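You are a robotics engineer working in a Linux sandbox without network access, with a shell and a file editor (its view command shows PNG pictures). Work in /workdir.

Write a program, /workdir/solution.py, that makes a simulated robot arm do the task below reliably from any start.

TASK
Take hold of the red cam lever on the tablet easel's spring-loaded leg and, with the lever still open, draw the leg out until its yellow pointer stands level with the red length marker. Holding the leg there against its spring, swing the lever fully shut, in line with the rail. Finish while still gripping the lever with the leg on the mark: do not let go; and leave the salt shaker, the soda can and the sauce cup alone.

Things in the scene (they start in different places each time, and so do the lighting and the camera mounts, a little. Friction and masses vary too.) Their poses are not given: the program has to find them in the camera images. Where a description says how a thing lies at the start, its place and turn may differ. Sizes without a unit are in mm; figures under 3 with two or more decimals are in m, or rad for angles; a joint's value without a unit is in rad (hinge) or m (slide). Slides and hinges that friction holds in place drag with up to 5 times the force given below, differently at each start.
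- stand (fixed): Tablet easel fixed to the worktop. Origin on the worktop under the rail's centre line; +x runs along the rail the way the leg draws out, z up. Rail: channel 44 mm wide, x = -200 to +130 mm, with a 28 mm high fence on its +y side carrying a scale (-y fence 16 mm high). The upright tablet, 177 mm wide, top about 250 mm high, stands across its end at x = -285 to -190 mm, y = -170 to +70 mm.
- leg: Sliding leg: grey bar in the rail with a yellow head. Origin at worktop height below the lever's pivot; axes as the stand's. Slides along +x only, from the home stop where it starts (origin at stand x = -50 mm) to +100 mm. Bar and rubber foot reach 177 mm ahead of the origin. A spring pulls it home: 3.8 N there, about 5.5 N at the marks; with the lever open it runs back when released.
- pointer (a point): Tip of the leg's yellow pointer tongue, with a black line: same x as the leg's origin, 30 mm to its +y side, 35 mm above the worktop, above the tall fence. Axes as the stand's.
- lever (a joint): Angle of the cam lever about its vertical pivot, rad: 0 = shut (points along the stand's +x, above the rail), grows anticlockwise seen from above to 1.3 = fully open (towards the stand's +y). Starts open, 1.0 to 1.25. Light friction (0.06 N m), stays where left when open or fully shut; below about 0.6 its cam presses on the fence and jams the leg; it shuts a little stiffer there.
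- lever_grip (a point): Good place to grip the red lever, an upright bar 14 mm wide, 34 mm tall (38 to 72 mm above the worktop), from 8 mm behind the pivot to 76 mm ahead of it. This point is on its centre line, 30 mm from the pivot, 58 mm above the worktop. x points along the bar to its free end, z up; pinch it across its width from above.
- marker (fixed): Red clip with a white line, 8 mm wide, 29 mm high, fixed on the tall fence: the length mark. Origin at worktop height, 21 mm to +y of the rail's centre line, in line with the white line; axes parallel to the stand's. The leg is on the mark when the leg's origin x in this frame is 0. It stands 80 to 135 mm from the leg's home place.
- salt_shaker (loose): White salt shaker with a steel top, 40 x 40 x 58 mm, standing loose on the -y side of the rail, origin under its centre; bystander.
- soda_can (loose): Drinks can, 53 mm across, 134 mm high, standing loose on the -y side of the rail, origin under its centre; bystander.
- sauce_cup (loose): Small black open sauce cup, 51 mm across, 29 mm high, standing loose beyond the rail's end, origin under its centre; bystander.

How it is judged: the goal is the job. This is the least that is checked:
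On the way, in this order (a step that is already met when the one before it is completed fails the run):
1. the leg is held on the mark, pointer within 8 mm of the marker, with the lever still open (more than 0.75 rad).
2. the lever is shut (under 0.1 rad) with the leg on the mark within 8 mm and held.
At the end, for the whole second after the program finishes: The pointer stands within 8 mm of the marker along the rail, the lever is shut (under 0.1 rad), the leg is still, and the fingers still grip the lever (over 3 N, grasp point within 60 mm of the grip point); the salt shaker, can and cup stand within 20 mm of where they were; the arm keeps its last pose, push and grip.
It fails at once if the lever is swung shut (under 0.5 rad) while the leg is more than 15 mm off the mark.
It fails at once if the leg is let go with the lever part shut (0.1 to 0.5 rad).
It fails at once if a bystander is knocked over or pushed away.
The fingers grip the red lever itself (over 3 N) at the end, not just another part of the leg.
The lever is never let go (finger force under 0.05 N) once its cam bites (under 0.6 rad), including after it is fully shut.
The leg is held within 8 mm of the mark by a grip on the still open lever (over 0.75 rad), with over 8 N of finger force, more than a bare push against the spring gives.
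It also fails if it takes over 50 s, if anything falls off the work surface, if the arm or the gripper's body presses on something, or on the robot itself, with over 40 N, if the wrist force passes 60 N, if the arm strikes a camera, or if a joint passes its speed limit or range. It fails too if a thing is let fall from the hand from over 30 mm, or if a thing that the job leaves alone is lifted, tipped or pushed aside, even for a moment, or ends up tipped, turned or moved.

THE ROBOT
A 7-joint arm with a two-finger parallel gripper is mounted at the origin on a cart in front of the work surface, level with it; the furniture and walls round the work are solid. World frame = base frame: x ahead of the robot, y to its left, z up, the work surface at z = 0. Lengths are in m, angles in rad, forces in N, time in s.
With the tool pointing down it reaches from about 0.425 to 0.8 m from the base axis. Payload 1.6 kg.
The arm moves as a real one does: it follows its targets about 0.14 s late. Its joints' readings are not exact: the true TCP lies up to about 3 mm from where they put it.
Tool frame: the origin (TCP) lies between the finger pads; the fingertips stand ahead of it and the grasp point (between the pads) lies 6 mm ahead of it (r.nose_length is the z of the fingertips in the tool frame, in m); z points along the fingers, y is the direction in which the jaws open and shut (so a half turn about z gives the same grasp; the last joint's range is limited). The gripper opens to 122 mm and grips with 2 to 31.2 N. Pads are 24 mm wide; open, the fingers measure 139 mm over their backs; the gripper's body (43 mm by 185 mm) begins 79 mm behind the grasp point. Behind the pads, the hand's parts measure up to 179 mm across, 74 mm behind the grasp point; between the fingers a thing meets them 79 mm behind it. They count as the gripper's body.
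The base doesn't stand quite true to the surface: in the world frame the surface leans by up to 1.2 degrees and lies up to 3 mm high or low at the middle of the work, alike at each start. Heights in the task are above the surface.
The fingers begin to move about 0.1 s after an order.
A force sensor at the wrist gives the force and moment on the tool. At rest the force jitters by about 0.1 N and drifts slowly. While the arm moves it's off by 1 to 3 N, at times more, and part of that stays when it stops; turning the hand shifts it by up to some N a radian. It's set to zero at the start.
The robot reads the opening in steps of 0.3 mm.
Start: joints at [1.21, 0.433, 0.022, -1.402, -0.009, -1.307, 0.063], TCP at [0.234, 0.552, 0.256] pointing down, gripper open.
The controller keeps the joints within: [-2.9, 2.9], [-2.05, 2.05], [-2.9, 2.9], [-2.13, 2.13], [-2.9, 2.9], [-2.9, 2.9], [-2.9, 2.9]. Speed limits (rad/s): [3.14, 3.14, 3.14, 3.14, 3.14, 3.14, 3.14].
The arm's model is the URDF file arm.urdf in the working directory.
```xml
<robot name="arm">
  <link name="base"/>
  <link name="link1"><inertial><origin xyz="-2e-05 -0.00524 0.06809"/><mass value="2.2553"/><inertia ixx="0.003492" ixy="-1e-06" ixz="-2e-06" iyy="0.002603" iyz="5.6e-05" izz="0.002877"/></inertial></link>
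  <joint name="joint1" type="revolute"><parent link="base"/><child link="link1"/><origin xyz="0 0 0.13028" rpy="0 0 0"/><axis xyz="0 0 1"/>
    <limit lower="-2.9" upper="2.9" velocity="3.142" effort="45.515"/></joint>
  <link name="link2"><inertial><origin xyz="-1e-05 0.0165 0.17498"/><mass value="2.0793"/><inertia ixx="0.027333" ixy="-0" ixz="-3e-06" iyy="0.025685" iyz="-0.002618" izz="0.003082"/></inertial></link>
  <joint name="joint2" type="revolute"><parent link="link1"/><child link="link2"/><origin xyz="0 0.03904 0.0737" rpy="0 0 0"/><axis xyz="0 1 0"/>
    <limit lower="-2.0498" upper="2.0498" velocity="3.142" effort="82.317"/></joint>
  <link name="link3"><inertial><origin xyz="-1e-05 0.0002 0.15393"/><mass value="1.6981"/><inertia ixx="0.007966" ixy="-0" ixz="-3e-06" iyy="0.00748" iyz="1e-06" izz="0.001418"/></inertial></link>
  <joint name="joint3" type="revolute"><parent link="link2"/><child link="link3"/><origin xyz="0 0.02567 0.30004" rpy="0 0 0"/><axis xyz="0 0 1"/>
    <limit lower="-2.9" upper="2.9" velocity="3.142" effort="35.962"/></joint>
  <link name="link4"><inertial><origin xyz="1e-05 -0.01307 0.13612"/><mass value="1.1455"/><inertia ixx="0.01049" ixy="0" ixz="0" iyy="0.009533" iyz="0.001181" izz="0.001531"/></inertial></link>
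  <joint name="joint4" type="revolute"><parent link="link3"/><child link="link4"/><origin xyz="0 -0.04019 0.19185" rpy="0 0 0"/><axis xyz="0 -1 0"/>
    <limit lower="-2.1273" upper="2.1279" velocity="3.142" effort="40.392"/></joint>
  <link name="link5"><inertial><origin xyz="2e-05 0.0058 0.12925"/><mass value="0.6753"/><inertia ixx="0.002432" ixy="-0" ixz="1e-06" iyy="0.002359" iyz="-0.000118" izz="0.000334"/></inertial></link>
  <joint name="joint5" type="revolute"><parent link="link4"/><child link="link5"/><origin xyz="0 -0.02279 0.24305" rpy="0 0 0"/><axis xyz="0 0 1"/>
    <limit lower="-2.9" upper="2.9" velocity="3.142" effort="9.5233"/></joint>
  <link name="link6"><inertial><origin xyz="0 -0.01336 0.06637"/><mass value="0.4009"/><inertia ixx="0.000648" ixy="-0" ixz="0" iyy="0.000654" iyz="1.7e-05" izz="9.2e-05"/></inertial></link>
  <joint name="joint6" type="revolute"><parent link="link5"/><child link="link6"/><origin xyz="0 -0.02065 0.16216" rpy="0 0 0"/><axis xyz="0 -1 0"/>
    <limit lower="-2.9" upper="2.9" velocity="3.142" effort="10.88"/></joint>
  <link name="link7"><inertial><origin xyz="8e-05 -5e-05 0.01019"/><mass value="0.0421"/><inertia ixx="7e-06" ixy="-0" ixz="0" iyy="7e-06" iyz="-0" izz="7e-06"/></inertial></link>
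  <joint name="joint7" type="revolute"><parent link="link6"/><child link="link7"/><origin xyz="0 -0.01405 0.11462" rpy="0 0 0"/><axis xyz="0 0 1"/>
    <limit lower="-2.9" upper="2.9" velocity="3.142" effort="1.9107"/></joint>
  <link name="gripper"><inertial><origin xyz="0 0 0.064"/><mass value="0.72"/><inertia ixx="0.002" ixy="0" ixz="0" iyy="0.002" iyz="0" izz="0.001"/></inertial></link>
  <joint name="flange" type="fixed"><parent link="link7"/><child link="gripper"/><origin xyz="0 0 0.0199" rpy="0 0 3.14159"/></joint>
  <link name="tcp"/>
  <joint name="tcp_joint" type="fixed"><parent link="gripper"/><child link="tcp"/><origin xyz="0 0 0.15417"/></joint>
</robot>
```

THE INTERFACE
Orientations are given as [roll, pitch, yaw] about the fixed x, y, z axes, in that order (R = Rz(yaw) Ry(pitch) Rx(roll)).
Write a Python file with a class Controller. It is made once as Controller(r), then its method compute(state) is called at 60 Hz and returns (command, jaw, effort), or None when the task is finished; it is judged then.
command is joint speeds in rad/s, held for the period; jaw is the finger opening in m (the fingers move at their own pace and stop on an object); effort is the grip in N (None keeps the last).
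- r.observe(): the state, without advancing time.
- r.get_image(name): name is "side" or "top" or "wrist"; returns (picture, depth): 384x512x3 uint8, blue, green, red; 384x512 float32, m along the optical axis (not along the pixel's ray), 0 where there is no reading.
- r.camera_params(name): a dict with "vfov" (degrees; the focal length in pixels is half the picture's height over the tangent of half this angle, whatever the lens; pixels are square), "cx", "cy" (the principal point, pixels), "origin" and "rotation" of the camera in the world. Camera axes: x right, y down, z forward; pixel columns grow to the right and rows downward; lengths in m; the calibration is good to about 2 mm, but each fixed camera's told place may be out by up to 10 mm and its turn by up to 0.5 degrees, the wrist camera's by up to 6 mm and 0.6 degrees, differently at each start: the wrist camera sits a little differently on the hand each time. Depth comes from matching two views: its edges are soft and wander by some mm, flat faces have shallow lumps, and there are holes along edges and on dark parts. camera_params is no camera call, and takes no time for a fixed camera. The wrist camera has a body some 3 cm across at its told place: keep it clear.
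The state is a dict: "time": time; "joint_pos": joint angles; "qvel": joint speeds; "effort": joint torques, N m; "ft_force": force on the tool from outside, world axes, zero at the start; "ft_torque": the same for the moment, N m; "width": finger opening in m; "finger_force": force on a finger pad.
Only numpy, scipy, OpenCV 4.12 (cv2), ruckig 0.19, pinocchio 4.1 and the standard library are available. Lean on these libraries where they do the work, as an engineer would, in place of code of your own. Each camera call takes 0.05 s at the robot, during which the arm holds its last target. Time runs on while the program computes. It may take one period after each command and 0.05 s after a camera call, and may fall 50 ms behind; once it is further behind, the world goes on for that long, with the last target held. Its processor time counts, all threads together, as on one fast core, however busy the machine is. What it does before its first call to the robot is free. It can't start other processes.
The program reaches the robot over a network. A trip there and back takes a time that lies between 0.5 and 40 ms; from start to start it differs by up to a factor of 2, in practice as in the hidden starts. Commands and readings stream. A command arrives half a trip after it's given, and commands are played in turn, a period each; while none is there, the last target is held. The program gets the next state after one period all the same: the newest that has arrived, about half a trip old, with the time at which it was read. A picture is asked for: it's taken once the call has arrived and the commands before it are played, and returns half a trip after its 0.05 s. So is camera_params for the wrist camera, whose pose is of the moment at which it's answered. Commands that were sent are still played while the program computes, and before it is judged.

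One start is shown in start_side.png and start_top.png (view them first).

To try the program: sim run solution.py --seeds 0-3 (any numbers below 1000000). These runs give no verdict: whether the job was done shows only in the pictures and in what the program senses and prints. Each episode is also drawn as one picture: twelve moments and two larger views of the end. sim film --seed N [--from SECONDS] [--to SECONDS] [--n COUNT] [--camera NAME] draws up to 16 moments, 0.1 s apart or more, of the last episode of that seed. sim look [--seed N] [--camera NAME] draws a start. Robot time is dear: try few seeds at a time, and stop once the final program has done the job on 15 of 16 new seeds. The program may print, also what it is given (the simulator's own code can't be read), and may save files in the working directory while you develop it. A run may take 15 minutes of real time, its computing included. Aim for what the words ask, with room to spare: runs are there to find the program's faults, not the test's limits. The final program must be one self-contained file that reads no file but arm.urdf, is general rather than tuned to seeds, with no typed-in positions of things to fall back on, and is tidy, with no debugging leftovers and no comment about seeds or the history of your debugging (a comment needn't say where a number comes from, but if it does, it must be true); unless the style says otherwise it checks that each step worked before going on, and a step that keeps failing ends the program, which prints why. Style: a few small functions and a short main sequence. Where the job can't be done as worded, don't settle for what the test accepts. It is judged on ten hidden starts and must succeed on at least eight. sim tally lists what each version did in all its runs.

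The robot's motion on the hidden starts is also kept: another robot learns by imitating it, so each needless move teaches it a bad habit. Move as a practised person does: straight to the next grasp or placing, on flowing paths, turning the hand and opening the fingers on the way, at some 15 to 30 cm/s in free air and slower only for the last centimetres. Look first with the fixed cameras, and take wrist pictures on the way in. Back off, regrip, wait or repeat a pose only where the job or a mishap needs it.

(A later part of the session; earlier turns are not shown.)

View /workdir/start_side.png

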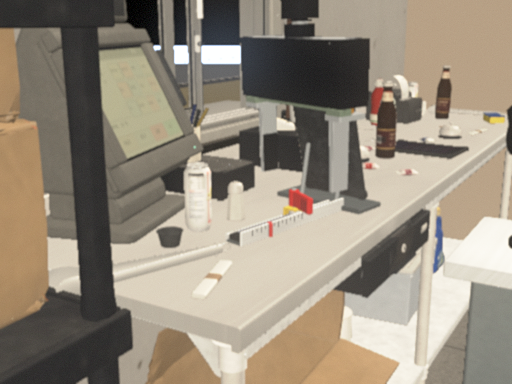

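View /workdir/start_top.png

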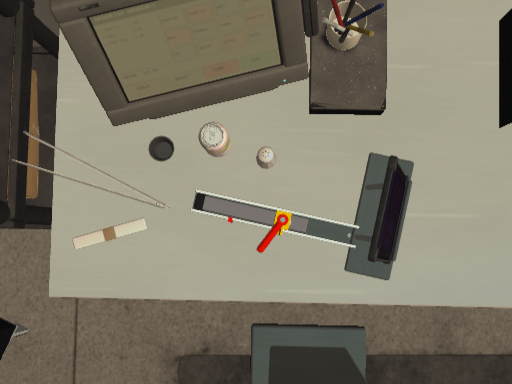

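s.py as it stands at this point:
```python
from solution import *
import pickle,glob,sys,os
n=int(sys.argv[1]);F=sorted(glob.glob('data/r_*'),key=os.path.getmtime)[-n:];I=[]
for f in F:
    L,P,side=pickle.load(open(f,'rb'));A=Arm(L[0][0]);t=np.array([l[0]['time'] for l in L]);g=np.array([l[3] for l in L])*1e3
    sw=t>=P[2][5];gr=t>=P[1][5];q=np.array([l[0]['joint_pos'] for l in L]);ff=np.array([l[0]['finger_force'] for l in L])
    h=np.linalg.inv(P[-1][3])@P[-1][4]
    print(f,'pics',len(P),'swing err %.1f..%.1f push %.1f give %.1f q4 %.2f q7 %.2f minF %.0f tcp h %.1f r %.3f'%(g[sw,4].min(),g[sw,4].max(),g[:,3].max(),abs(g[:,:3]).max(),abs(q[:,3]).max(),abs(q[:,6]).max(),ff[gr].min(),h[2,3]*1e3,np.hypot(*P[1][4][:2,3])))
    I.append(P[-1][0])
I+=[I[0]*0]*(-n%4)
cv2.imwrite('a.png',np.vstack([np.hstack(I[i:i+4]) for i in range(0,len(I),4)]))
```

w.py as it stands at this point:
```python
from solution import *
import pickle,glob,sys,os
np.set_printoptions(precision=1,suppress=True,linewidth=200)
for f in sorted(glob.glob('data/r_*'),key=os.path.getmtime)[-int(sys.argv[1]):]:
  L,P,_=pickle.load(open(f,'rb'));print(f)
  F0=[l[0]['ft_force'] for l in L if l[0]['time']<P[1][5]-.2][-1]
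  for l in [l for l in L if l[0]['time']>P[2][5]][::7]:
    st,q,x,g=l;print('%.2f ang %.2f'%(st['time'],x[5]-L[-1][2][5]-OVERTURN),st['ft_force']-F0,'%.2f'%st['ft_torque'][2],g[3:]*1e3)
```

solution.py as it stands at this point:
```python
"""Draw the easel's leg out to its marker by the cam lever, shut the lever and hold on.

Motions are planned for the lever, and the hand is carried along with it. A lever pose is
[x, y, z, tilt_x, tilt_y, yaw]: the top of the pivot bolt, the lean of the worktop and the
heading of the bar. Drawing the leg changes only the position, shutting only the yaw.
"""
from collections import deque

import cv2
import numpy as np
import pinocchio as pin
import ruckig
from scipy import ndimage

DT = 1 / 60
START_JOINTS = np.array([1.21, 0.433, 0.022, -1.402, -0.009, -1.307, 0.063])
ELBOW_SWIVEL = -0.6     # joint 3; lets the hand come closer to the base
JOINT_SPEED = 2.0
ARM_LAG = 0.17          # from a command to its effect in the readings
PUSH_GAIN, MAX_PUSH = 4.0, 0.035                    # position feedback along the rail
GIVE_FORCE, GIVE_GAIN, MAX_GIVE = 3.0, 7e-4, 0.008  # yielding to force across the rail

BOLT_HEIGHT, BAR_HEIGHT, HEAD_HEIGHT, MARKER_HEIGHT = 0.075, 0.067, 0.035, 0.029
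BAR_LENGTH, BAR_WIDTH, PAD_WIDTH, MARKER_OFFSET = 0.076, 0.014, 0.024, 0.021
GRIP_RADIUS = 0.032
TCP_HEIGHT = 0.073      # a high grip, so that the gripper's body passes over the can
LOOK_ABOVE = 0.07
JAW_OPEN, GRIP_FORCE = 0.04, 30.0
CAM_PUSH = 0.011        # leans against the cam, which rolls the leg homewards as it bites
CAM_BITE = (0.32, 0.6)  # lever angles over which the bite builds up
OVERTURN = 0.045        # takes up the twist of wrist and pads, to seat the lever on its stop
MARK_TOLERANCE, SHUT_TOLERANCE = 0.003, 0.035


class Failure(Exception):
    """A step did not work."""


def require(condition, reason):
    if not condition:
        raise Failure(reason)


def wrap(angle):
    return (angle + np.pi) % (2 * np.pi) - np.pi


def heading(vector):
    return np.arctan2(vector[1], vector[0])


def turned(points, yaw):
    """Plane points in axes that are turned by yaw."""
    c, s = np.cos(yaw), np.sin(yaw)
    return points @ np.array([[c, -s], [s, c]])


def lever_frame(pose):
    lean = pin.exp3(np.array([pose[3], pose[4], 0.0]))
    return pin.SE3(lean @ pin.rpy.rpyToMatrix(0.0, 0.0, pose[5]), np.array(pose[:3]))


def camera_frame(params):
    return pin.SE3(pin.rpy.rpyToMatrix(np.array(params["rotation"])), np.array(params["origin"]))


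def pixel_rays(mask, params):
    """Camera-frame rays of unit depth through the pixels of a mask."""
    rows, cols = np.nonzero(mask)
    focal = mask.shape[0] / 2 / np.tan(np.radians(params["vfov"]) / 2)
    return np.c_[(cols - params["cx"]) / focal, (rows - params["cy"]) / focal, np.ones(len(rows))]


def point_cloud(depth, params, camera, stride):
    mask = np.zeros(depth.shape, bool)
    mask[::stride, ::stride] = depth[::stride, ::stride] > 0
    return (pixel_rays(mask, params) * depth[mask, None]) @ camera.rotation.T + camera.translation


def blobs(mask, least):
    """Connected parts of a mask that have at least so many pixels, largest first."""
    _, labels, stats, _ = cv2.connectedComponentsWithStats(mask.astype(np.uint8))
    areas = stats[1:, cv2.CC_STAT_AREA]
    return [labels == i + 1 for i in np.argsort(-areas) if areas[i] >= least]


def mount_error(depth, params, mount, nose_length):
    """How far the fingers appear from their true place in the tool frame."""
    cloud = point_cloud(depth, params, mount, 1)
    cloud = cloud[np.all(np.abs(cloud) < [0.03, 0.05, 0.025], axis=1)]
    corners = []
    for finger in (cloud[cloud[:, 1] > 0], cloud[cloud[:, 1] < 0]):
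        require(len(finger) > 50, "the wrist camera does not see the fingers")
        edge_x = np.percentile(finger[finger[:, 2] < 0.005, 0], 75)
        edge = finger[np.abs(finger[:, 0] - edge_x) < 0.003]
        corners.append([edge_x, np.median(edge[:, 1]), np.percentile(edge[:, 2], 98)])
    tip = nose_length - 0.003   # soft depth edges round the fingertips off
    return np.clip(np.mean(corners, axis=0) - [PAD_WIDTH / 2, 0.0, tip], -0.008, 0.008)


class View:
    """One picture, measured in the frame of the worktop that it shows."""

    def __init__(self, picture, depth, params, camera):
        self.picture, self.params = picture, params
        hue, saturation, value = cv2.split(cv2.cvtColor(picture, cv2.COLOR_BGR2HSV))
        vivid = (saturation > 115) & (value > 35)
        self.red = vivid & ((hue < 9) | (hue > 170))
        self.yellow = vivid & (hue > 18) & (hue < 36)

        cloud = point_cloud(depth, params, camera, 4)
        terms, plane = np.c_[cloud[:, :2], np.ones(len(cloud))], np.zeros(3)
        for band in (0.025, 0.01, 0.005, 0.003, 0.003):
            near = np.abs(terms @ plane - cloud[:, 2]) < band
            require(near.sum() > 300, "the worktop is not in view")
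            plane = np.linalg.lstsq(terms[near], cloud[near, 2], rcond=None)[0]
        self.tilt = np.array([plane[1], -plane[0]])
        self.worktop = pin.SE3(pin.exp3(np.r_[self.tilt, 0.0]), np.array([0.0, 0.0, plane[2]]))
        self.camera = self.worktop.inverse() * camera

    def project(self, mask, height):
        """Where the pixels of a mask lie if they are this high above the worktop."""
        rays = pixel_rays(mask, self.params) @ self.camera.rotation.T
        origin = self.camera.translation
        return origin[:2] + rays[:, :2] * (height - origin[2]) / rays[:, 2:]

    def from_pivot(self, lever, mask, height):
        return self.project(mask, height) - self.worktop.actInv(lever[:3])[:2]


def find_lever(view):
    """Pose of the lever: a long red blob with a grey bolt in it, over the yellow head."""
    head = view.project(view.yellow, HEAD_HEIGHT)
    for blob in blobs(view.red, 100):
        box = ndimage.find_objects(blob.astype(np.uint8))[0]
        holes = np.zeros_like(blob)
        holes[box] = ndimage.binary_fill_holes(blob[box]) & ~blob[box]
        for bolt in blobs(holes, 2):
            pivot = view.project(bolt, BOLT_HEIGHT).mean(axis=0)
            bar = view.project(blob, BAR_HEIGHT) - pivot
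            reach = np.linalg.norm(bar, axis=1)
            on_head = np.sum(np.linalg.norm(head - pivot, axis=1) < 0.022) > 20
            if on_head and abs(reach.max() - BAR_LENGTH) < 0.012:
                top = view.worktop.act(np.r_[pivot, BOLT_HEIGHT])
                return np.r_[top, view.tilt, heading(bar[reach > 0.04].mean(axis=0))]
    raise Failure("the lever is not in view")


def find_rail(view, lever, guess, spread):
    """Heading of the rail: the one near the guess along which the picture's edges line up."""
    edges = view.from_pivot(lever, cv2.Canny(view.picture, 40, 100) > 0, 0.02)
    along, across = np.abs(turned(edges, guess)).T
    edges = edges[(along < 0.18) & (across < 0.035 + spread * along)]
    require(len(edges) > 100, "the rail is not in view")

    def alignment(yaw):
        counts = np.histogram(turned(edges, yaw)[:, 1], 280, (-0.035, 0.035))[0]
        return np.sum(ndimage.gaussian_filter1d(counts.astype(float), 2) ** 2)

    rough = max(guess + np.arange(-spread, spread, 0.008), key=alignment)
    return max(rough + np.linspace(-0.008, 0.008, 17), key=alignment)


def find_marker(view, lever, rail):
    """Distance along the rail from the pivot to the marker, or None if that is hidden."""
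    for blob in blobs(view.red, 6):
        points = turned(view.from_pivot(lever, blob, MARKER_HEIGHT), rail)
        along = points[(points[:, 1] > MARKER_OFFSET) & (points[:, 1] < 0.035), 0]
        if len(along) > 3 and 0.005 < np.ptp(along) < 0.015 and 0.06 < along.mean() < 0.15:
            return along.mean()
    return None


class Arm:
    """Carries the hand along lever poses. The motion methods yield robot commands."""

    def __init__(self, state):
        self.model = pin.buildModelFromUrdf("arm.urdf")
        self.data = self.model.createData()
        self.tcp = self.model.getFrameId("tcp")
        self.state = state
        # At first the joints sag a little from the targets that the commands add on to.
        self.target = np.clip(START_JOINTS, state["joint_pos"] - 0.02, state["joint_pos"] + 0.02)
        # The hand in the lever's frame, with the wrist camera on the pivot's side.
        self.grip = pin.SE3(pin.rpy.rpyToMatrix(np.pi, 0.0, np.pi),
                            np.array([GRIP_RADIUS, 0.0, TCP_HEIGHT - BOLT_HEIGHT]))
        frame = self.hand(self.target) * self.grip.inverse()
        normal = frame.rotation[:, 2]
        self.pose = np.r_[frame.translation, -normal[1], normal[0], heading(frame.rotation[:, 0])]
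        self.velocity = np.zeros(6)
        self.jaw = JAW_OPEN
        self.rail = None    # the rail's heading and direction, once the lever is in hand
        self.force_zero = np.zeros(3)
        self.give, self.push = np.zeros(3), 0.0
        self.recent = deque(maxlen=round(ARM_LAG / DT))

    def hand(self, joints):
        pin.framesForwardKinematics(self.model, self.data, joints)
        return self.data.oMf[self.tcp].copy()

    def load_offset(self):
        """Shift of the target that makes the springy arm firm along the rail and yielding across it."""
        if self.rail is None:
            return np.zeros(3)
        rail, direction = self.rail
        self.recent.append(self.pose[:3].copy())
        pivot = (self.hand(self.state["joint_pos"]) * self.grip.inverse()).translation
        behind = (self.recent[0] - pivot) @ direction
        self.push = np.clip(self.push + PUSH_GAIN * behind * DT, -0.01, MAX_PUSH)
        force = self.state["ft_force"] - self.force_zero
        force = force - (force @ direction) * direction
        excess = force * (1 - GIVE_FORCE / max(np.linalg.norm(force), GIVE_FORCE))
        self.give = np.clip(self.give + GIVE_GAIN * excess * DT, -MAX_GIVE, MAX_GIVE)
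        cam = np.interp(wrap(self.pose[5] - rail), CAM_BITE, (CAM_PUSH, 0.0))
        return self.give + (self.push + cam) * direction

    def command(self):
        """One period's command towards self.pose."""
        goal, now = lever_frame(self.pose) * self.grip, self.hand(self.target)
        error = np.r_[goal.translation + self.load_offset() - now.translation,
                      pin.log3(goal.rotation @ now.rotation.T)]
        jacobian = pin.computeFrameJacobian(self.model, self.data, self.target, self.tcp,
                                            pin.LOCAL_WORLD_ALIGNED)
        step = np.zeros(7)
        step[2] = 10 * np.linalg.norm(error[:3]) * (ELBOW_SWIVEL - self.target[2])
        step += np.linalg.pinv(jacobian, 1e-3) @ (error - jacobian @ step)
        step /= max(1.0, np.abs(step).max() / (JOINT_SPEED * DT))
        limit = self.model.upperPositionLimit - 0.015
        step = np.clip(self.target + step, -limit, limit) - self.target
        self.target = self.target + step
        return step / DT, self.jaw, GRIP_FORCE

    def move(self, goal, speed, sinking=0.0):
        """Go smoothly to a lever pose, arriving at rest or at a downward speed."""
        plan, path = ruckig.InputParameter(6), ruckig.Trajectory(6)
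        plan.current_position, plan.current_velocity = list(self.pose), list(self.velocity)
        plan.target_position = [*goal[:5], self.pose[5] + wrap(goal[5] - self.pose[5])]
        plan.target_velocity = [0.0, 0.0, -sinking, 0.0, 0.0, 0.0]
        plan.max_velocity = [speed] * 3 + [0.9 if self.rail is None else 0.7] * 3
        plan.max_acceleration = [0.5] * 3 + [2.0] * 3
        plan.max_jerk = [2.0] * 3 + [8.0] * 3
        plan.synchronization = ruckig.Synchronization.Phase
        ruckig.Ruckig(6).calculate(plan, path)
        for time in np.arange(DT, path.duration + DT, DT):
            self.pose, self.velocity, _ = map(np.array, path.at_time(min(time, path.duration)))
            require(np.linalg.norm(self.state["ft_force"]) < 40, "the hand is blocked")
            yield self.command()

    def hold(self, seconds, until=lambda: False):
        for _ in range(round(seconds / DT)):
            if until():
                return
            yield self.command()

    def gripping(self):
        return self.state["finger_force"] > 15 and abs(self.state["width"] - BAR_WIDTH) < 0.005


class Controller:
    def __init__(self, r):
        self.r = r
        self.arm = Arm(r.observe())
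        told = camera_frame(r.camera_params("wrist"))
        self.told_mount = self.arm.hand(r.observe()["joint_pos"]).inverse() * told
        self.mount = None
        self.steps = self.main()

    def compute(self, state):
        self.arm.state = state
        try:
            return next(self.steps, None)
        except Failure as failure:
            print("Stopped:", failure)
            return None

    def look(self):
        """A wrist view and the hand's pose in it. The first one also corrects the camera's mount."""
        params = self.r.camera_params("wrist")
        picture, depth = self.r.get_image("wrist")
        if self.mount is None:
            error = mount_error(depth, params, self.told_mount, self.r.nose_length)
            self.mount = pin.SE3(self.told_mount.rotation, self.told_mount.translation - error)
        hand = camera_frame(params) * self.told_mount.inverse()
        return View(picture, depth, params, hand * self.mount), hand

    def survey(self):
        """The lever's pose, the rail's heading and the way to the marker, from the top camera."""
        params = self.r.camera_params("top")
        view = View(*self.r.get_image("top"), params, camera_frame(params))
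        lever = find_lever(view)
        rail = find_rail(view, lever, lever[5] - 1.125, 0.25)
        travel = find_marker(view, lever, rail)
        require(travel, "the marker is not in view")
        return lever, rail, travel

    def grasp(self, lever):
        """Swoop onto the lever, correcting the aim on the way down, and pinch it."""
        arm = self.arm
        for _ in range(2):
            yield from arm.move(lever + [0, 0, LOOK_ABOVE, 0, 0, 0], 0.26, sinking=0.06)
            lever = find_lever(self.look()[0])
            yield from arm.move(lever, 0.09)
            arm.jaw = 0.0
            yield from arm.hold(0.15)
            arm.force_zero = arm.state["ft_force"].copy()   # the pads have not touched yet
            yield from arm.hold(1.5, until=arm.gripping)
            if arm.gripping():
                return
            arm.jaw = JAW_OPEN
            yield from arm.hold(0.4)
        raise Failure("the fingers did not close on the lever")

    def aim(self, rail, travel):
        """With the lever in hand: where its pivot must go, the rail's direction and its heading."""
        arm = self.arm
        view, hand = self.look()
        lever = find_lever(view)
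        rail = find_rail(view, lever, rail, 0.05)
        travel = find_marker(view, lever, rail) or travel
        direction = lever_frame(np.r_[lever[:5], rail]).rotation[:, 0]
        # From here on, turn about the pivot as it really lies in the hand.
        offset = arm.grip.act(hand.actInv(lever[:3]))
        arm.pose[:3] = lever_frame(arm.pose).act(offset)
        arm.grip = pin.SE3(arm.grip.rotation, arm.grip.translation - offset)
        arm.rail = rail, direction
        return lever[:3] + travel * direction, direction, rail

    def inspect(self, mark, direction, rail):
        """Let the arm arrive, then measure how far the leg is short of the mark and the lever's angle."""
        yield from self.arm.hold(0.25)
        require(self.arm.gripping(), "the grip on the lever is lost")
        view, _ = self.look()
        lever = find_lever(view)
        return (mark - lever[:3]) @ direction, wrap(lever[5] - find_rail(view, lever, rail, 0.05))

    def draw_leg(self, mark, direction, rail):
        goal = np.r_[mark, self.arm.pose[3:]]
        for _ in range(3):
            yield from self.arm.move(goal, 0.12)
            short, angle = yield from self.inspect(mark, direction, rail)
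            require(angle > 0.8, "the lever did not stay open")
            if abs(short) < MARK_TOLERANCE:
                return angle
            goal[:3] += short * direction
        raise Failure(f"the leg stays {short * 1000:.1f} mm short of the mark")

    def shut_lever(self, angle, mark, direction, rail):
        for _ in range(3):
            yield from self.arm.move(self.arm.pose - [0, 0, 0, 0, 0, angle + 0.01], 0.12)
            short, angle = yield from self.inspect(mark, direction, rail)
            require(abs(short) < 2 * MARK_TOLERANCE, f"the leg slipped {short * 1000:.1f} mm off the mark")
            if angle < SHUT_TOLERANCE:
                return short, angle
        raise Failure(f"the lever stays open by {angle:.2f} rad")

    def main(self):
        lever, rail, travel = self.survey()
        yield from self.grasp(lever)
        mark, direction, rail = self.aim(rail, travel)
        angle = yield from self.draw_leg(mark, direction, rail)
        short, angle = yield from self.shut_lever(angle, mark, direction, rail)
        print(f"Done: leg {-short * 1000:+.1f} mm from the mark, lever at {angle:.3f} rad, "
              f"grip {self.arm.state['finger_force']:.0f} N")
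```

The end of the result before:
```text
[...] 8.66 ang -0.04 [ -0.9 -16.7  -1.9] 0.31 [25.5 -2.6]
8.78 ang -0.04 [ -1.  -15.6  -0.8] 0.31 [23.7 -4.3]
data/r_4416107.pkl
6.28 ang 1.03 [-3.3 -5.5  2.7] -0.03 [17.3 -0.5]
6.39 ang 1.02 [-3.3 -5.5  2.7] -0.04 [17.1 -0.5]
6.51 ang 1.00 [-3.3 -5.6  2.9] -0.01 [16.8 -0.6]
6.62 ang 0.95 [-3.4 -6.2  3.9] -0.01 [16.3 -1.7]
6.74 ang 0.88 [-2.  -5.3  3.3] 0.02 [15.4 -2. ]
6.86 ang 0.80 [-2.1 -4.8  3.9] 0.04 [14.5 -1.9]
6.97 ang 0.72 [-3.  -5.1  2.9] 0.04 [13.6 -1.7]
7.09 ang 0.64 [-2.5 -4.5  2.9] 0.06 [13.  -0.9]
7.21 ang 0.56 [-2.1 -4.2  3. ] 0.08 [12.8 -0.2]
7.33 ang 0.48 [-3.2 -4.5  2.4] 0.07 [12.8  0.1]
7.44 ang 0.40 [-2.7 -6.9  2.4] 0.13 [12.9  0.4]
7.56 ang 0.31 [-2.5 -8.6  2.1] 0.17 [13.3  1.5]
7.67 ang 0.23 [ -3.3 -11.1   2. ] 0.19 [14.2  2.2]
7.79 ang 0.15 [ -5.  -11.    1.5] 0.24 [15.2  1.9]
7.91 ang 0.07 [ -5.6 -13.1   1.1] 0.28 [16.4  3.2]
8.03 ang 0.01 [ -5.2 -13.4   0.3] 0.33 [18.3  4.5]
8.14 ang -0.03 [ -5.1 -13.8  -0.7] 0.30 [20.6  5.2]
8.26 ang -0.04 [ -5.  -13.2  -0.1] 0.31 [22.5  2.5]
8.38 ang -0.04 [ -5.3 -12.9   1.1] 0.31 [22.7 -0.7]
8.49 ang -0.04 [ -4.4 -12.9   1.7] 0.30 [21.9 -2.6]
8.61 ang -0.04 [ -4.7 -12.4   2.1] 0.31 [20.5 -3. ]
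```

```bash
cd /workdir; python3 - <<'E'
s=open('solution.py').read()
def rep(a,b):
    global s
    assert s.count(a)==1,a
    s=s.replace(a,b)
a=s.index("CAM_PUSH =");b=s.index("OVERTURN =")
s=s[:a]+'''# The biting cam rolls the leg homewards. The extra pull that holds the leg still is given
# against the lever's angle, in multiples of the spring's pull.
BITE_ANGLE, BITE_RATE = 0.6, 0.3
CAM_ANGLES, CAM_PULLS = (0.0, 0.3, BITE_ANGLE), (1.5, 1.15, 0.0)
'''+s[b:]
rep("self.give, self.push = np.zeros(3), 0.0\n","self.give, self.push = np.zeros(3), 0.0\n        self.spring_push = 0.0  # the push that balances the spring at the mark\n")
rep("cam = np.interp(wrap(self.pose[5] - rail), CAM_BITE, (CAM_PUSH, 0.0))","cam = self.spring_push * np.interp(wrap(self.pose[5] - rail), CAM_ANGLES, CAM_PULLS)")
rep('''sinking=0.0):
        """Go smoothly to a lever pose, arriving at rest or at a downward speed."""''','''turn_rate=0.9, sinking=0.0, shutting=0.0):
        """Go smoothly to a lever pose, arriving at rest or still sinking or shutting."""''')
rep("-sinking, 0.0, 0.0, 0.0]","-sinking, 0.0, 0.0, -shutting]")
rep("[0.9 if self.rail is None else 0.7] * 3","[turn_rate] * 3")
rep('''        for _ in range(3):
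            yield from self.arm.move(self.arm.pose - [0, 0, 0, 0, 0, angle + 0.01], 0.12)
''','''        """One swing about the pivot, easing off as the cam bites."""
        arm = self.arm
        arm.spring_push = np.clip(arm.push, 0.005, 0.016)
        place, shut = arm.pose[:5], arm.pose[5] - angle
        yield from arm.move(np.r_[place, shut + BITE_ANGLE], 0.1, shutting=BITE_RATE)
        for _ in range(3):
            yield from arm.move(np.r_[place, shut - OVERTURN], 0.1, turn_rate=BITE_RATE)
''')
rep('''                return short, angle
''','''                return short, angle
            shut -= angle
''')
rep('''    def draw_leg(self, mark, direction, rail):
''','''    def draw_leg(self, mark, direction, rail):
        """Pull the leg to the mark without turning the lever."""
''')
open('solution.py','w').write(s)
E
cat solution.py tail.py > dev.py; sim run dev.py --seeds 2-5; python3 s.py 4; python3 w.py 4 | awk 'NR%2==0 || /data/'
```

```text
seed 2: ran (11.35 s)
  peaks (forces smoothed over 0.04 s; joint_speed as a share of its limit): {'wrist_N': 16.13, 'joint_speed': 0.23}
  printed:
    inspect [0.    1.061]
    inspect [-0.0009 -0.0012]
    Done: leg +0.9 mm from the mark, lever at -0.001 rad, grip 30 N
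    4416107
seed 3: ran (11.4 s)
  peaks (forces smoothed over 0.04 s; joint_speed as a share of its limit): {'wrist_N': 17.95, 'joint_speed': 0.25}
  printed:
    inspect [-6.0000e-04  1.0021e+00]
    inspect [ 0.0008 -0.0043]
    Done: leg -0.8 mm from the mark, lever at -0.004 rad, grip 30 N
    4564077
seed 4: ran (11.52 s)
  peaks (forces smoothed over 0.04 s; joint_speed as a share of its limit): {'wrist_N': 16.36, 'joint_speed': 0.23}
  printed:
    inspect [2.0000e-04 1.1775e+00]
    inspect [0.0005 0.0001]
    Done: leg -0.5 mm from the mark, lever at 0.000 rad, grip 30 N
    4546161
seed 5: ran (11.3 s)
  peaks (forces smoothed over 0.04 s; joint_speed as a share of its limit): {'wrist_N': 14.08, 'joint_speed': 0.29}
  printed:
    inspect [-0.      1.1193]
    inspect [-0.0002 -0.0032]
    Done: leg +0.2 mm from the mark, lever at -0.003 rad, grip 30 N
    4291939
seed 2 drawn, picture: /workdir/pics/film_21_2.png
seed 3 drawn, picture: /workdir/pics/film_21_3.png
seed 4 drawn, picture: /workdir/pics/film_21_4.png
seed 5 drawn, picture: /workdir/pics/film_21_5.png
4 run
data/r_4291939.pkl pics 4 swing err -1.2..1.3 push 9.1 give 0.8 q4 2.00 q7 1.30 minF 30 tcp h 73.2 r 0.425
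data/r_4546161.pkl pics 4 swing err -1.7..2.1 push 17.3 give 0.2 q4 1.88 q7 1.49 minF 30 tcp h 72.8 r 0.498
data/r_4564077.pkl pics 4 swing err -1.6..2.7 push 13.1 give 3.5 q4 2.00 q7 1.12 minF 30 tcp h 73.1 r 0.435
data/r_4416107.pkl pics 4 swing err -2.6..2.1 push 17.7 give 1.5 q4 1.85 q7 1.61 minF 30 tcp h 73.1 r 0.480
data/r_4291939.pkl
6.16 ang 1.12 [ 0.4 -5.6  2.2] -0.28 [ 8.6 -0.5]
6.39 ang 1.09 [ 0.2 -5.4  2.5] -0.20 [ 8.1 -0.5]
6.62 ang 0.98 [ 0.8 -4.8  2.3] -0.11 [ 7.7 -0.4]
6.86 ang 0.80 [ 0.3 -4.6  1.4] -0.11 [ 7.3 -0.4]
7.09 ang 0.66 [-1. -6.  3.] -0.10 [ 7.  -0.3]
7.33 ang 0.58 [-0.3 -5.9  2.9] -0.09 [ 6.7 -0.3]
7.56 ang 0.51 [ 0.  -7.4  1. ] -0.05 [ 6.4 -0.3]
7.79 ang 0.45 [ 0.2 -9.4 -0.1] 0.00 [6.4 0.3]
8.03 ang 0.37 [  0.9 -10.9  -1.8] 0.03 [7.  0.6]
8.26 ang 0.30 [  1.1 -12.4  -3.4] 0.10 [7.4 0.5]
8.49 ang 0.24 [  0.8 -14.   -5.2] 0.11 [8.1 0.7]
8.72 ang 0.16 [  1.4 -14.9  -4.7] 0.12 [9.1 0.7]
8.96 ang 0.09 [ -0.1 -14.5  -3. ] 0.14 [ 8.9 -0.5]
9.19 ang 0.03 [ -0.  -15.   -3.2] 0.15 [ 8.3 -0.7]
9.43 ang -0.04 [ -0.6 -14.5  -3. ] 0.16 [ 7.5 -1.1]
9.66 ang -0.04 [ -1.  -14.8  -0.9] 0.33 [ 6.5 -1.1]
9.89 ang -0.04 [ -1.1 -14.6  -1.1] 0.37 [ 5.6 -1.1]
data/r_4546161.pkl
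6.33 ang 1.18 [-0.9 -6.2  1.4] -0.03 [11.9 -0.3]
6.56 ang 1.15 [-0.9 -6.2  2.1] -0.02 [11.6 -0.4]
6.79 ang 1.03 [-1.4 -5.7  1.1] 0.01 [11.1 -0.5]
7.03 ang 0.84 [-0.6 -5.4  2.5] 0.00 [10.7 -0.4]
7.26 ang 0.68 [-0.8 -5.2  2.6] 0.02 [10.4 -0.2]
7.49 ang 0.60 [-0.6 -5.6  2.7] 0.04 [10.3 -0.1]
7.72 ang 0.53 [ 0.2 -6.6  2. ] 0.08 [10.3  0.3]
7.96 ang 0.46 [-0.8 -8.   1.3] 0.10 [11.1  1.4]
8.19 ang 0.39 [ -0.9 -12.3   0.1] 0.12 [12.6  1.6]
8.43 ang 0.32 [ -2.1 -13.4  -1.5] 0.19 [14.   1.3]
8.66 ang 0.25 [ -0.7 -15.3  -3. ] 0.24 [15.1  1.3]
8.89 ang 0.18 [ -1.2 -15.8  -3.1] 0.26 [16.8  1.7]
9.12 ang 0.11 [ -1.2 -16.2  -1.9] 0.28 [17.  -1.1]
9.36 ang 0.04 [ -0.5 -15.8  -1.8] 0.31 [15.6 -1.6]
9.59 ang -0.03 [ -1.2 -16.3  -1.5] 0.35 [14.2 -1.1]
9.82 ang -0.04 [ -1.4 -16.4  -0.8] 0.64 [13.5 -0.6]
10.06 ang -0.04 [ -1.6 -16.1  -0.7] 0.73 [12.9 -0.6]
data/r_4564077.pkl
6.39 ang 1.00 [-0.2 -5.3  3. ] -0.01 [ 8.5 -1. ]
6.62 ang 0.98 [-0.1 -4.9  2.3] -0.01 [ 7.6 -1. ]
6.86 ang 0.86 [ 4.  -4.7 -7.2] 0.13 [ 6.6 -1.5]
7.09 ang 0.71 [ 4.  -4.3 -3.8] 0.16 [ 5.2 -1.4]
7.33 ang 0.61 [ 2.1 -5.1 -2.4] 0.15 [4.7 0.1]
7.56 ang 0.54 [ 3.  -6.4 -3.9] 0.19 [5.1 1. ]
7.79 ang 0.48 [ 2.6 -9.5 -5.4] 0.24 [6.5 1.7]
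8.03 ang 0.41 [  2.9 -11.7  -5.3] 0.31 [8.1 1.8]
8.26 ang 0.33 [  3.4 -13.2  -9.2] 0.36 [10.   2.5]
8.49 ang 0.26 [  3.7 -15.   -6.7] 0.35 [12.1  1. ]
8.72 ang 0.20 [  3.1 -14.9  -4.9] 0.36 [11.9 -0.5]
8.96 ang 0.12 [  3.2 -15.1  -4. ] 0.40 [11.4 -0.5]
9.19 ang 0.06 [  2.5 -16.1  -3.8] 0.45 [11.2  0.3]
9.43 ang -0.01 [  2.1 -17.7  -4.7] 0.51 [12.1  1.4]
9.66 ang -0.04 [  2.3 -17.4  -4.1] 0.49 [12.7  0.4]
9.89 ang -0.04 [  1.6 -17.7  -3.4] 0.68 [13.   0.3]
data/r_4416107.pkl
6.28 ang 1.06 [-3.3 -5.5  2.7] -0.03 [17.3 -0.5]
6.51 ang 1.04 [-3.3 -5.6  2.9] -0.01 [16.8 -0.6]
6.74 ang 0.92 [-2.  -5.3  3.3] 0.02 [15.4 -2. ]
6.97 ang 0.75 [-3.  -5.1  2.9] 0.04 [13.6 -1.7]
7.21 ang 0.63 [-2.2 -4.3  3.1] 0.07 [12.8 -0.3]
7.44 ang 0.57 [-2.4 -5.6  2. ] 0.08 [12.8  0.1]
7.67 ang 0.50 [-2.1 -7.3  1.6] 0.11 [12.8  0.1]
7.91 ang 0.42 [-3.9 -9.3  1.3] 0.13 [12.8 -0.4]
8.14 ang 0.36 [ -3.8 -10.2   1.6] 0.17 [12.  -1.2]
8.38 ang 0.29 [ -4.4 -11.1   0.9] 0.21 [10.4 -2.2]
8.61 ang 0.21 [ -4.2 -12.1   0.5] 0.26 [ 8.2 -2. ]
8.84 ang 0.15 [ -4.8 -12.6   1.4] 0.29 [ 6.9 -0.8]
9.07 ang 0.08 [ -4.9 -13.2   0.5] 0.32 [6.7 0.4]
9.31 ang 0.01 [ -4.6 -14.   -0.6] 0.36 [7.7 1.6]
9.54 ang -0.04 [ -4.5 -13.8  -0.1] 0.33 [ 8.9 -0.8]
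9.78 ang -0.04 [ -5.3 -13.5   1.3] 0.61 [ 7.  -2.1]
```

View /workdir/pics/film_21_4.png

```bash
cd /workdir; sed -n '1,38p;160,400p' solution.py; sim film --seed 4 --from 10 --n 1 --camera wrist
```

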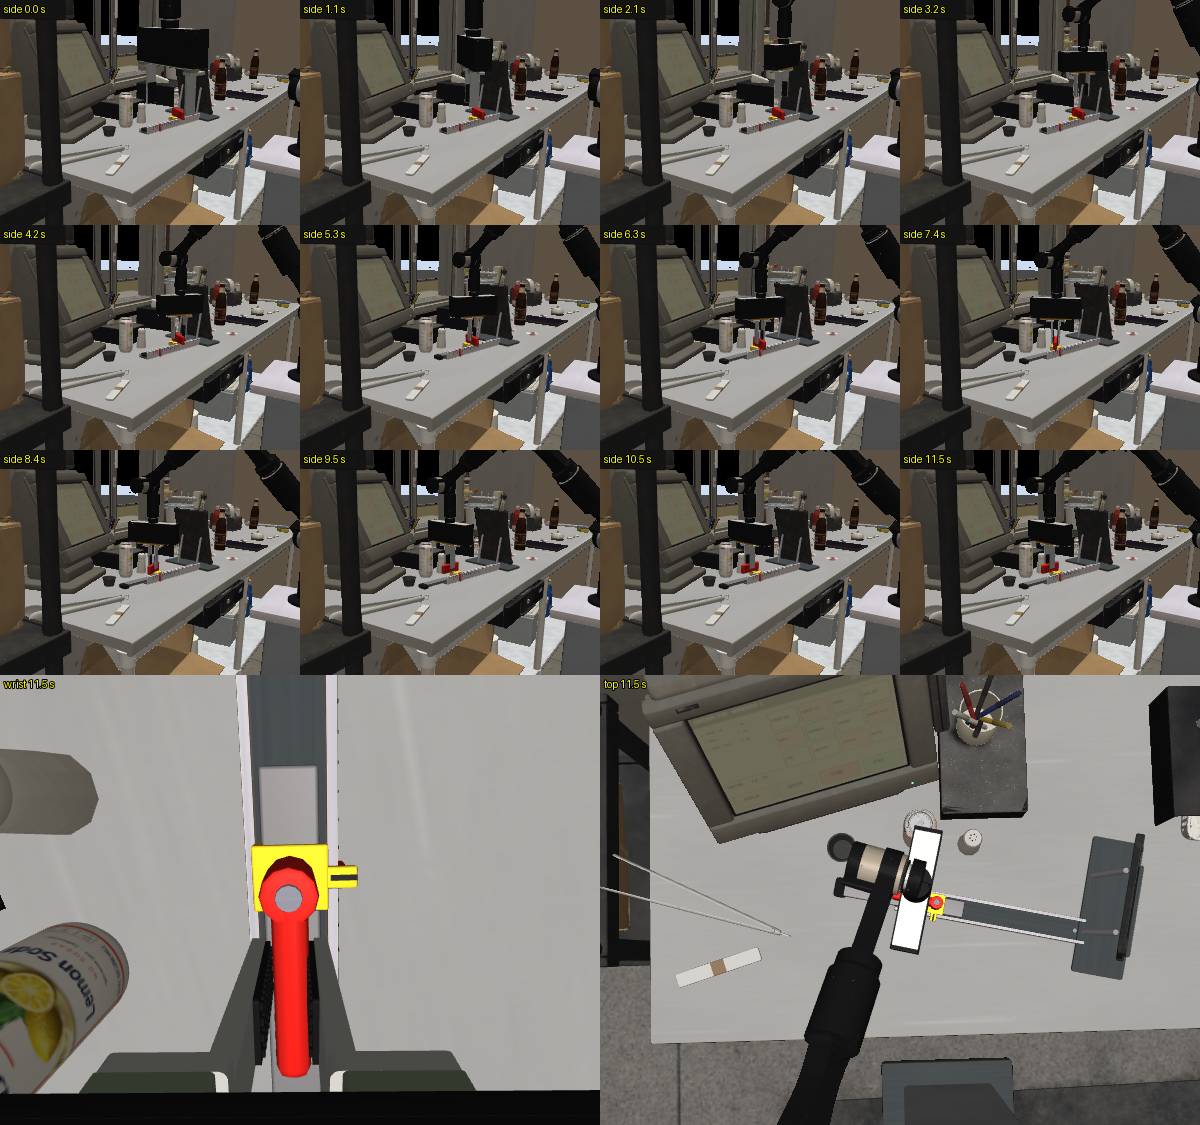

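```text
"""Draw the easel's leg out to its marker by the cam lever, shut the lever and hold on.

Motions are planned for the lever, and the hand is carried along with it. A lever pose is
[x, y, z, tilt_x, tilt_y, yaw]: the top of the pivot bolt, the lean of the worktop and the
heading of the bar. Drawing the leg changes only the position, shutting only the yaw.
"""
from collections import deque

import cv2
import numpy as np
import pinocchio as pin
import ruckig
from scipy import ndimage

DT = 1 / 60
START_JOINTS = np.array([1.21, 0.433, 0.022, -1.402, -0.009, -1.307, 0.063])
ELBOW_SWIVEL = -0.6     # joint 3; lets the hand come closer to the base
JOINT_SPEED = 2.0
ARM_LAG = 0.17          # from a command to its effect in the readings
PUSH_GAIN, MAX_PUSH = 4.0, 0.035                    # position feedback along the rail
GIVE_FORCE, GIVE_GAIN, MAX_GIVE = 3.0, 7e-4, 0.008  # yielding to force across the rail

BOLT_HEIGHT, BAR_HEIGHT, HEAD_HEIGHT, MARKER_HEIGHT = 0.075, 0.067, 0.035, 0.029
BAR_LENGTH, BAR_WIDTH, PAD_WIDTH, MARKER_OFFSET = 0.076, 0.014, 0.024, 0.021
GRIP_RADIUS = 0.032
TCP_HEIGHT = 0.073      # a high grip, so that the gripper's body passes over the can
LOOK_ABOVE = 0.07
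JAW_OPEN, GRIP_FORCE = 0.04, 30.0
# The biting cam rolls the leg homewards. The extra pull that holds the leg still is given
# against the lever's angle, in multiples of the spring's pull.
BITE_ANGLE, BITE_RATE = 0.6, 0.3
CAM_ANGLES, CAM_PULLS = (0.0, 0.3, BITE_ANGLE), (1.5, 1.15, 0.0)
OVERTURN = 0.045        # takes up the twist of wrist and pads, to seat the lever on its stop
MARK_TOLERANCE, SHUT_TOLERANCE = 0.003, 0.035


class Failure(Exception):
    """A step did not work."""
        return np.sum(ndimage.gaussian_filter1d(counts.astype(float), 2) ** 2)

    rough = max(guess + np.arange(-spread, spread, 0.008), key=alignment)
    return max(rough + np.linspace(-0.008, 0.008, 17), key=alignment)


def find_marker(view, lever, rail):
    """Distance along the rail from the pivot to the marker, or None if that is hidden."""
    for blob in blobs(view.red, 6):
        points = turned(view.from_pivot(lever, blob, MARKER_HEIGHT), rail)
        along = points[(points[:, 1] > MARKER_OFFSET) & (points[:, 1] < 0.035), 0]
        if len(along) > 3 and 0.005 < np.ptp(along) < 0.015 and 0.06 < along.mean() < 0.15:
            return along.mean()
    return None


class Arm:
    """Carries the hand along lever poses. The motion methods yield robot commands."""

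    def __init__(self, state):
        self.model = pin.buildModelFromUrdf("arm.urdf")
        self.data = self.model.createData()
        self.tcp = self.model.getFrameId("tcp")
        self.state = state
        # At first the joints sag a little from the targets that the commands add on to.
        self.target = np.clip(START_JOINTS, state["joint_pos"] - 0.02, state["joint_pos"] + 0.02)
        # The hand in the lever's frame, with the wrist camera on the pivot's side.
        self.grip = pin.SE3(pin.rpy.rpyToMatrix(np.pi, 0.0, np.pi),
                            np.array([GRIP_RADIUS, 0.0, TCP_HEIGHT - BOLT_HEIGHT]))
        frame = self.hand(self.target) * self.grip.inverse()
        normal = frame.rotation[:, 2]
        self.pose = np.r_[frame.translation, -normal[1], normal[0], heading(frame.rotation[:, 0])]
        self.velocity = np.zeros(6)
        self.jaw = JAW_OPEN
        self.rail = None    # the rail's heading and direction, once the lever is in hand
        self.force_zero = np.zeros(3)
        self.give, self.push = np.zeros(3), 0.0
        self.spring_push = 0.0  # the push that balances the spring at the mark
        self.recent = deque(maxlen=round(ARM_LAG / DT))

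    def hand(self, joints):
        pin.framesForwardKinematics(self.model, self.data, joints)
        return self.data.oMf[self.tcp].copy()

    def load_offset(self):
        """Shift of the target that makes the springy arm firm along the rail and yielding across it."""
        if self.rail is None:
            return np.zeros(3)
        rail, direction = self.rail
        self.recent.append(self.pose[:3].copy())
        pivot = (self.hand(self.state["joint_pos"]) * self.grip.inverse()).translation
        behind = (self.recent[0] - pivot) @ direction
        self.push = np.clip(self.push + PUSH_GAIN * behind * DT, -0.01, MAX_PUSH)
        force = self.state["ft_force"] - self.force_zero
        force = force - (force @ direction) * direction
        excess = force * (1 - GIVE_FORCE / max(np.linalg.norm(force), GIVE_FORCE))
        self.give = np.clip(self.give + GIVE_GAIN * excess * DT, -MAX_GIVE, MAX_GIVE)
        cam = self.spring_push * np.interp(wrap(self.pose[5] - rail), CAM_ANGLES, CAM_PULLS)
        return self.give + (self.push + cam) * direction

    def command(self):
        """One period's command towards self.pose."""
        goal, now = lever_frame(self.pose) * self.grip, self.hand(self.target)
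        error = np.r_[goal.translation + self.load_offset() - now.translation,
                      pin.log3(goal.rotation @ now.rotation.T)]
        jacobian = pin.computeFrameJacobian(self.model, self.data, self.target, self.tcp,
                                            pin.LOCAL_WORLD_ALIGNED)
        step = np.zeros(7)
        step[2] = 10 * np.linalg.norm(error[:3]) * (ELBOW_SWIVEL - self.target[2])
        step += np.linalg.pinv(jacobian, 1e-3) @ (error - jacobian @ step)
        step /= max(1.0, np.abs(step).max() / (JOINT_SPEED * DT))
        limit = self.model.upperPositionLimit - 0.015
        step = np.clip(self.target + step, -limit, limit) - self.target
        self.target = self.target + step
        return step / DT, self.jaw, GRIP_FORCE

    def move(self, goal, speed, turn_rate=0.9, sinking=0.0, shutting=0.0):
        """Go smoothly to a lever pose, arriving at rest or still sinking or shutting."""
        plan, path = ruckig.InputParameter(6), ruckig.Trajectory(6)
        plan.current_position, plan.current_velocity = list(self.pose), list(self.velocity)
        plan.target_position = [*goal[:5], self.pose[5] + wrap(goal[5] - self.pose[5])]
        plan.target_velocity = [0.0, 0.0, -sinking, 0.0, 0.0, -shutting]
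        plan.max_velocity = [speed] * 3 + [turn_rate] * 3
        plan.max_acceleration = [0.5] * 3 + [2.0] * 3
        plan.max_jerk = [2.0] * 3 + [8.0] * 3
        plan.synchronization = ruckig.Synchronization.Phase
        ruckig.Ruckig(6).calculate(plan, path)
        for time in np.arange(DT, path.duration + DT, DT):
            self.pose, self.velocity, _ = map(np.array, path.at_time(min(time, path.duration)))
            require(np.linalg.norm(self.state["ft_force"]) < 40, "the hand is blocked")
            yield self.command()

    def hold(self, seconds, until=lambda: False):
        for _ in range(round(seconds / DT)):
            if until():
                return
            yield self.command()

    def gripping(self):
        return self.state["finger_force"] > 15 and abs(self.state["width"] - BAR_WIDTH) < 0.005


class Controller:
    def __init__(self, r):
        self.r = r
        self.arm = Arm(r.observe())
        told = camera_frame(r.camera_params("wrist"))
        self.told_mount = self.arm.hand(r.observe()["joint_pos"]).inverse() * told
        self.mount = None
        self.steps = self.main()

    def compute(self, state):
        self.arm.state = state
        try:
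            return next(self.steps, None)
        except Failure as failure:
            print("Stopped:", failure)
            return None

    def look(self):
        """A wrist view and the hand's pose in it. The first one also corrects the camera's mount."""
        params = self.r.camera_params("wrist")
        picture, depth = self.r.get_image("wrist")
        if self.mount is None:
            error = mount_error(depth, params, self.told_mount, self.r.nose_length)
            self.mount = pin.SE3(self.told_mount.rotation, self.told_mount.translation - error)
        hand = camera_frame(params) * self.told_mount.inverse()
        return View(picture, depth, params, hand * self.mount), hand

    def survey(self):
        """The lever's pose, the rail's heading and the way to the marker, from the top camera."""
        params = self.r.camera_params("top")
        view = View(*self.r.get_image("top"), params, camera_frame(params))
        lever = find_lever(view)
        rail = find_rail(view, lever, lever[5] - 1.125, 0.25)
        travel = find_marker(view, lever, rail)
        require(travel, "the marker is not in view")
        return lever, rail, travel

    def grasp(self, lever):
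        """Swoop onto the lever, correcting the aim on the way down, and pinch it."""
        arm = self.arm
        for _ in range(2):
            yield from arm.move(lever + [0, 0, LOOK_ABOVE, 0, 0, 0], 0.26, sinking=0.06)
            lever = find_lever(self.look()[0])
            yield from arm.move(lever, 0.09)
            arm.jaw = 0.0
            yield from arm.hold(0.15)
            arm.force_zero = arm.state["ft_force"].copy()   # the pads have not touched yet
            yield from arm.hold(1.5, until=arm.gripping)
            if arm.gripping():
                return
            arm.jaw = JAW_OPEN
            yield from arm.hold(0.4)
        raise Failure("the fingers did not close on the lever")

    def aim(self, rail, travel):
        """With the lever in hand: where its pivot must go, the rail's direction and its heading."""
        arm = self.arm
        view, hand = self.look()
        lever = find_lever(view)
        rail = find_rail(view, lever, rail, 0.05)
        travel = find_marker(view, lever, rail) or travel
        direction = lever_frame(np.r_[lever[:5], rail]).rotation[:, 0]
        # From here on, turn about the pivot as it really lies in the hand.
        offset = arm.grip.act(hand.actInv(lever[:3]))
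        arm.pose[:3] = lever_frame(arm.pose).act(offset)
        arm.grip = pin.SE3(arm.grip.rotation, arm.grip.translation - offset)
        arm.rail = rail, direction
        return lever[:3] + travel * direction, direction, rail

    def inspect(self, mark, direction, rail):
        """Let the arm arrive, then measure how far the leg is short of the mark and the lever's angle."""
        yield from self.arm.hold(0.25)
        require(self.arm.gripping(), "the grip on the lever is lost")
        view, _ = self.look()
        lever = find_lever(view)
        return (mark - lever[:3]) @ direction, wrap(lever[5] - find_rail(view, lever, rail, 0.05))

    def draw_leg(self, mark, direction, rail):
        """Pull the leg to the mark without turning the lever."""
        goal = np.r_[mark, self.arm.pose[3:]]
        for _ in range(3):
            yield from self.arm.move(goal, 0.12)
            short, angle = yield from self.inspect(mark, direction, rail)
            require(angle > 0.8, "the lever did not stay open")
            if abs(short) < MARK_TOLERANCE:
                return angle
            goal[:3] += short * direction
        raise Failure(f"the leg stays {short * 1000:.1f} mm short of the mark")

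    def shut_lever(self, angle, mark, direction, rail):
        """One swing about the pivot, easing off as the cam bites."""
        arm = self.arm
        arm.spring_push = np.clip(arm.push, 0.005, 0.016)
        place, shut = arm.pose[:5], arm.pose[5] - angle
        yield from arm.move(np.r_[place, shut + BITE_ANGLE], 0.1, shutting=BITE_RATE)
        for _ in range(3):
            yield from arm.move(np.r_[place, shut - OVERTURN], 0.1, turn_rate=BITE_RATE)
            short, angle = yield from self.inspect(mark, direction, rail)
            require(abs(short) < 2 * MARK_TOLERANCE, f"the leg slipped {short * 1000:.1f} mm off the mark")
            if angle < SHUT_TOLERANCE:
                return short, angle
            shut -= angle
        raise Failure(f"the lever stays open by {angle:.2f} rad")

    def main(self):
        lever, rail, travel = self.survey()
        yield from self.grasp(lever)
        mark, direction, rail = self.aim(rail, travel)
        angle = yield from self.draw_leg(mark, direction, rail)
        short, angle = yield from self.shut_lever(angle, mark, direction, rail)
        print(f"Done: leg {-short * 1000:+.1f} mm from the mark, lever at {angle:.3f} rad, "
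              f"grip {self.arm.state['finger_force']:.0f} N")
picture: /workdir/pics/part_0_4.png
```

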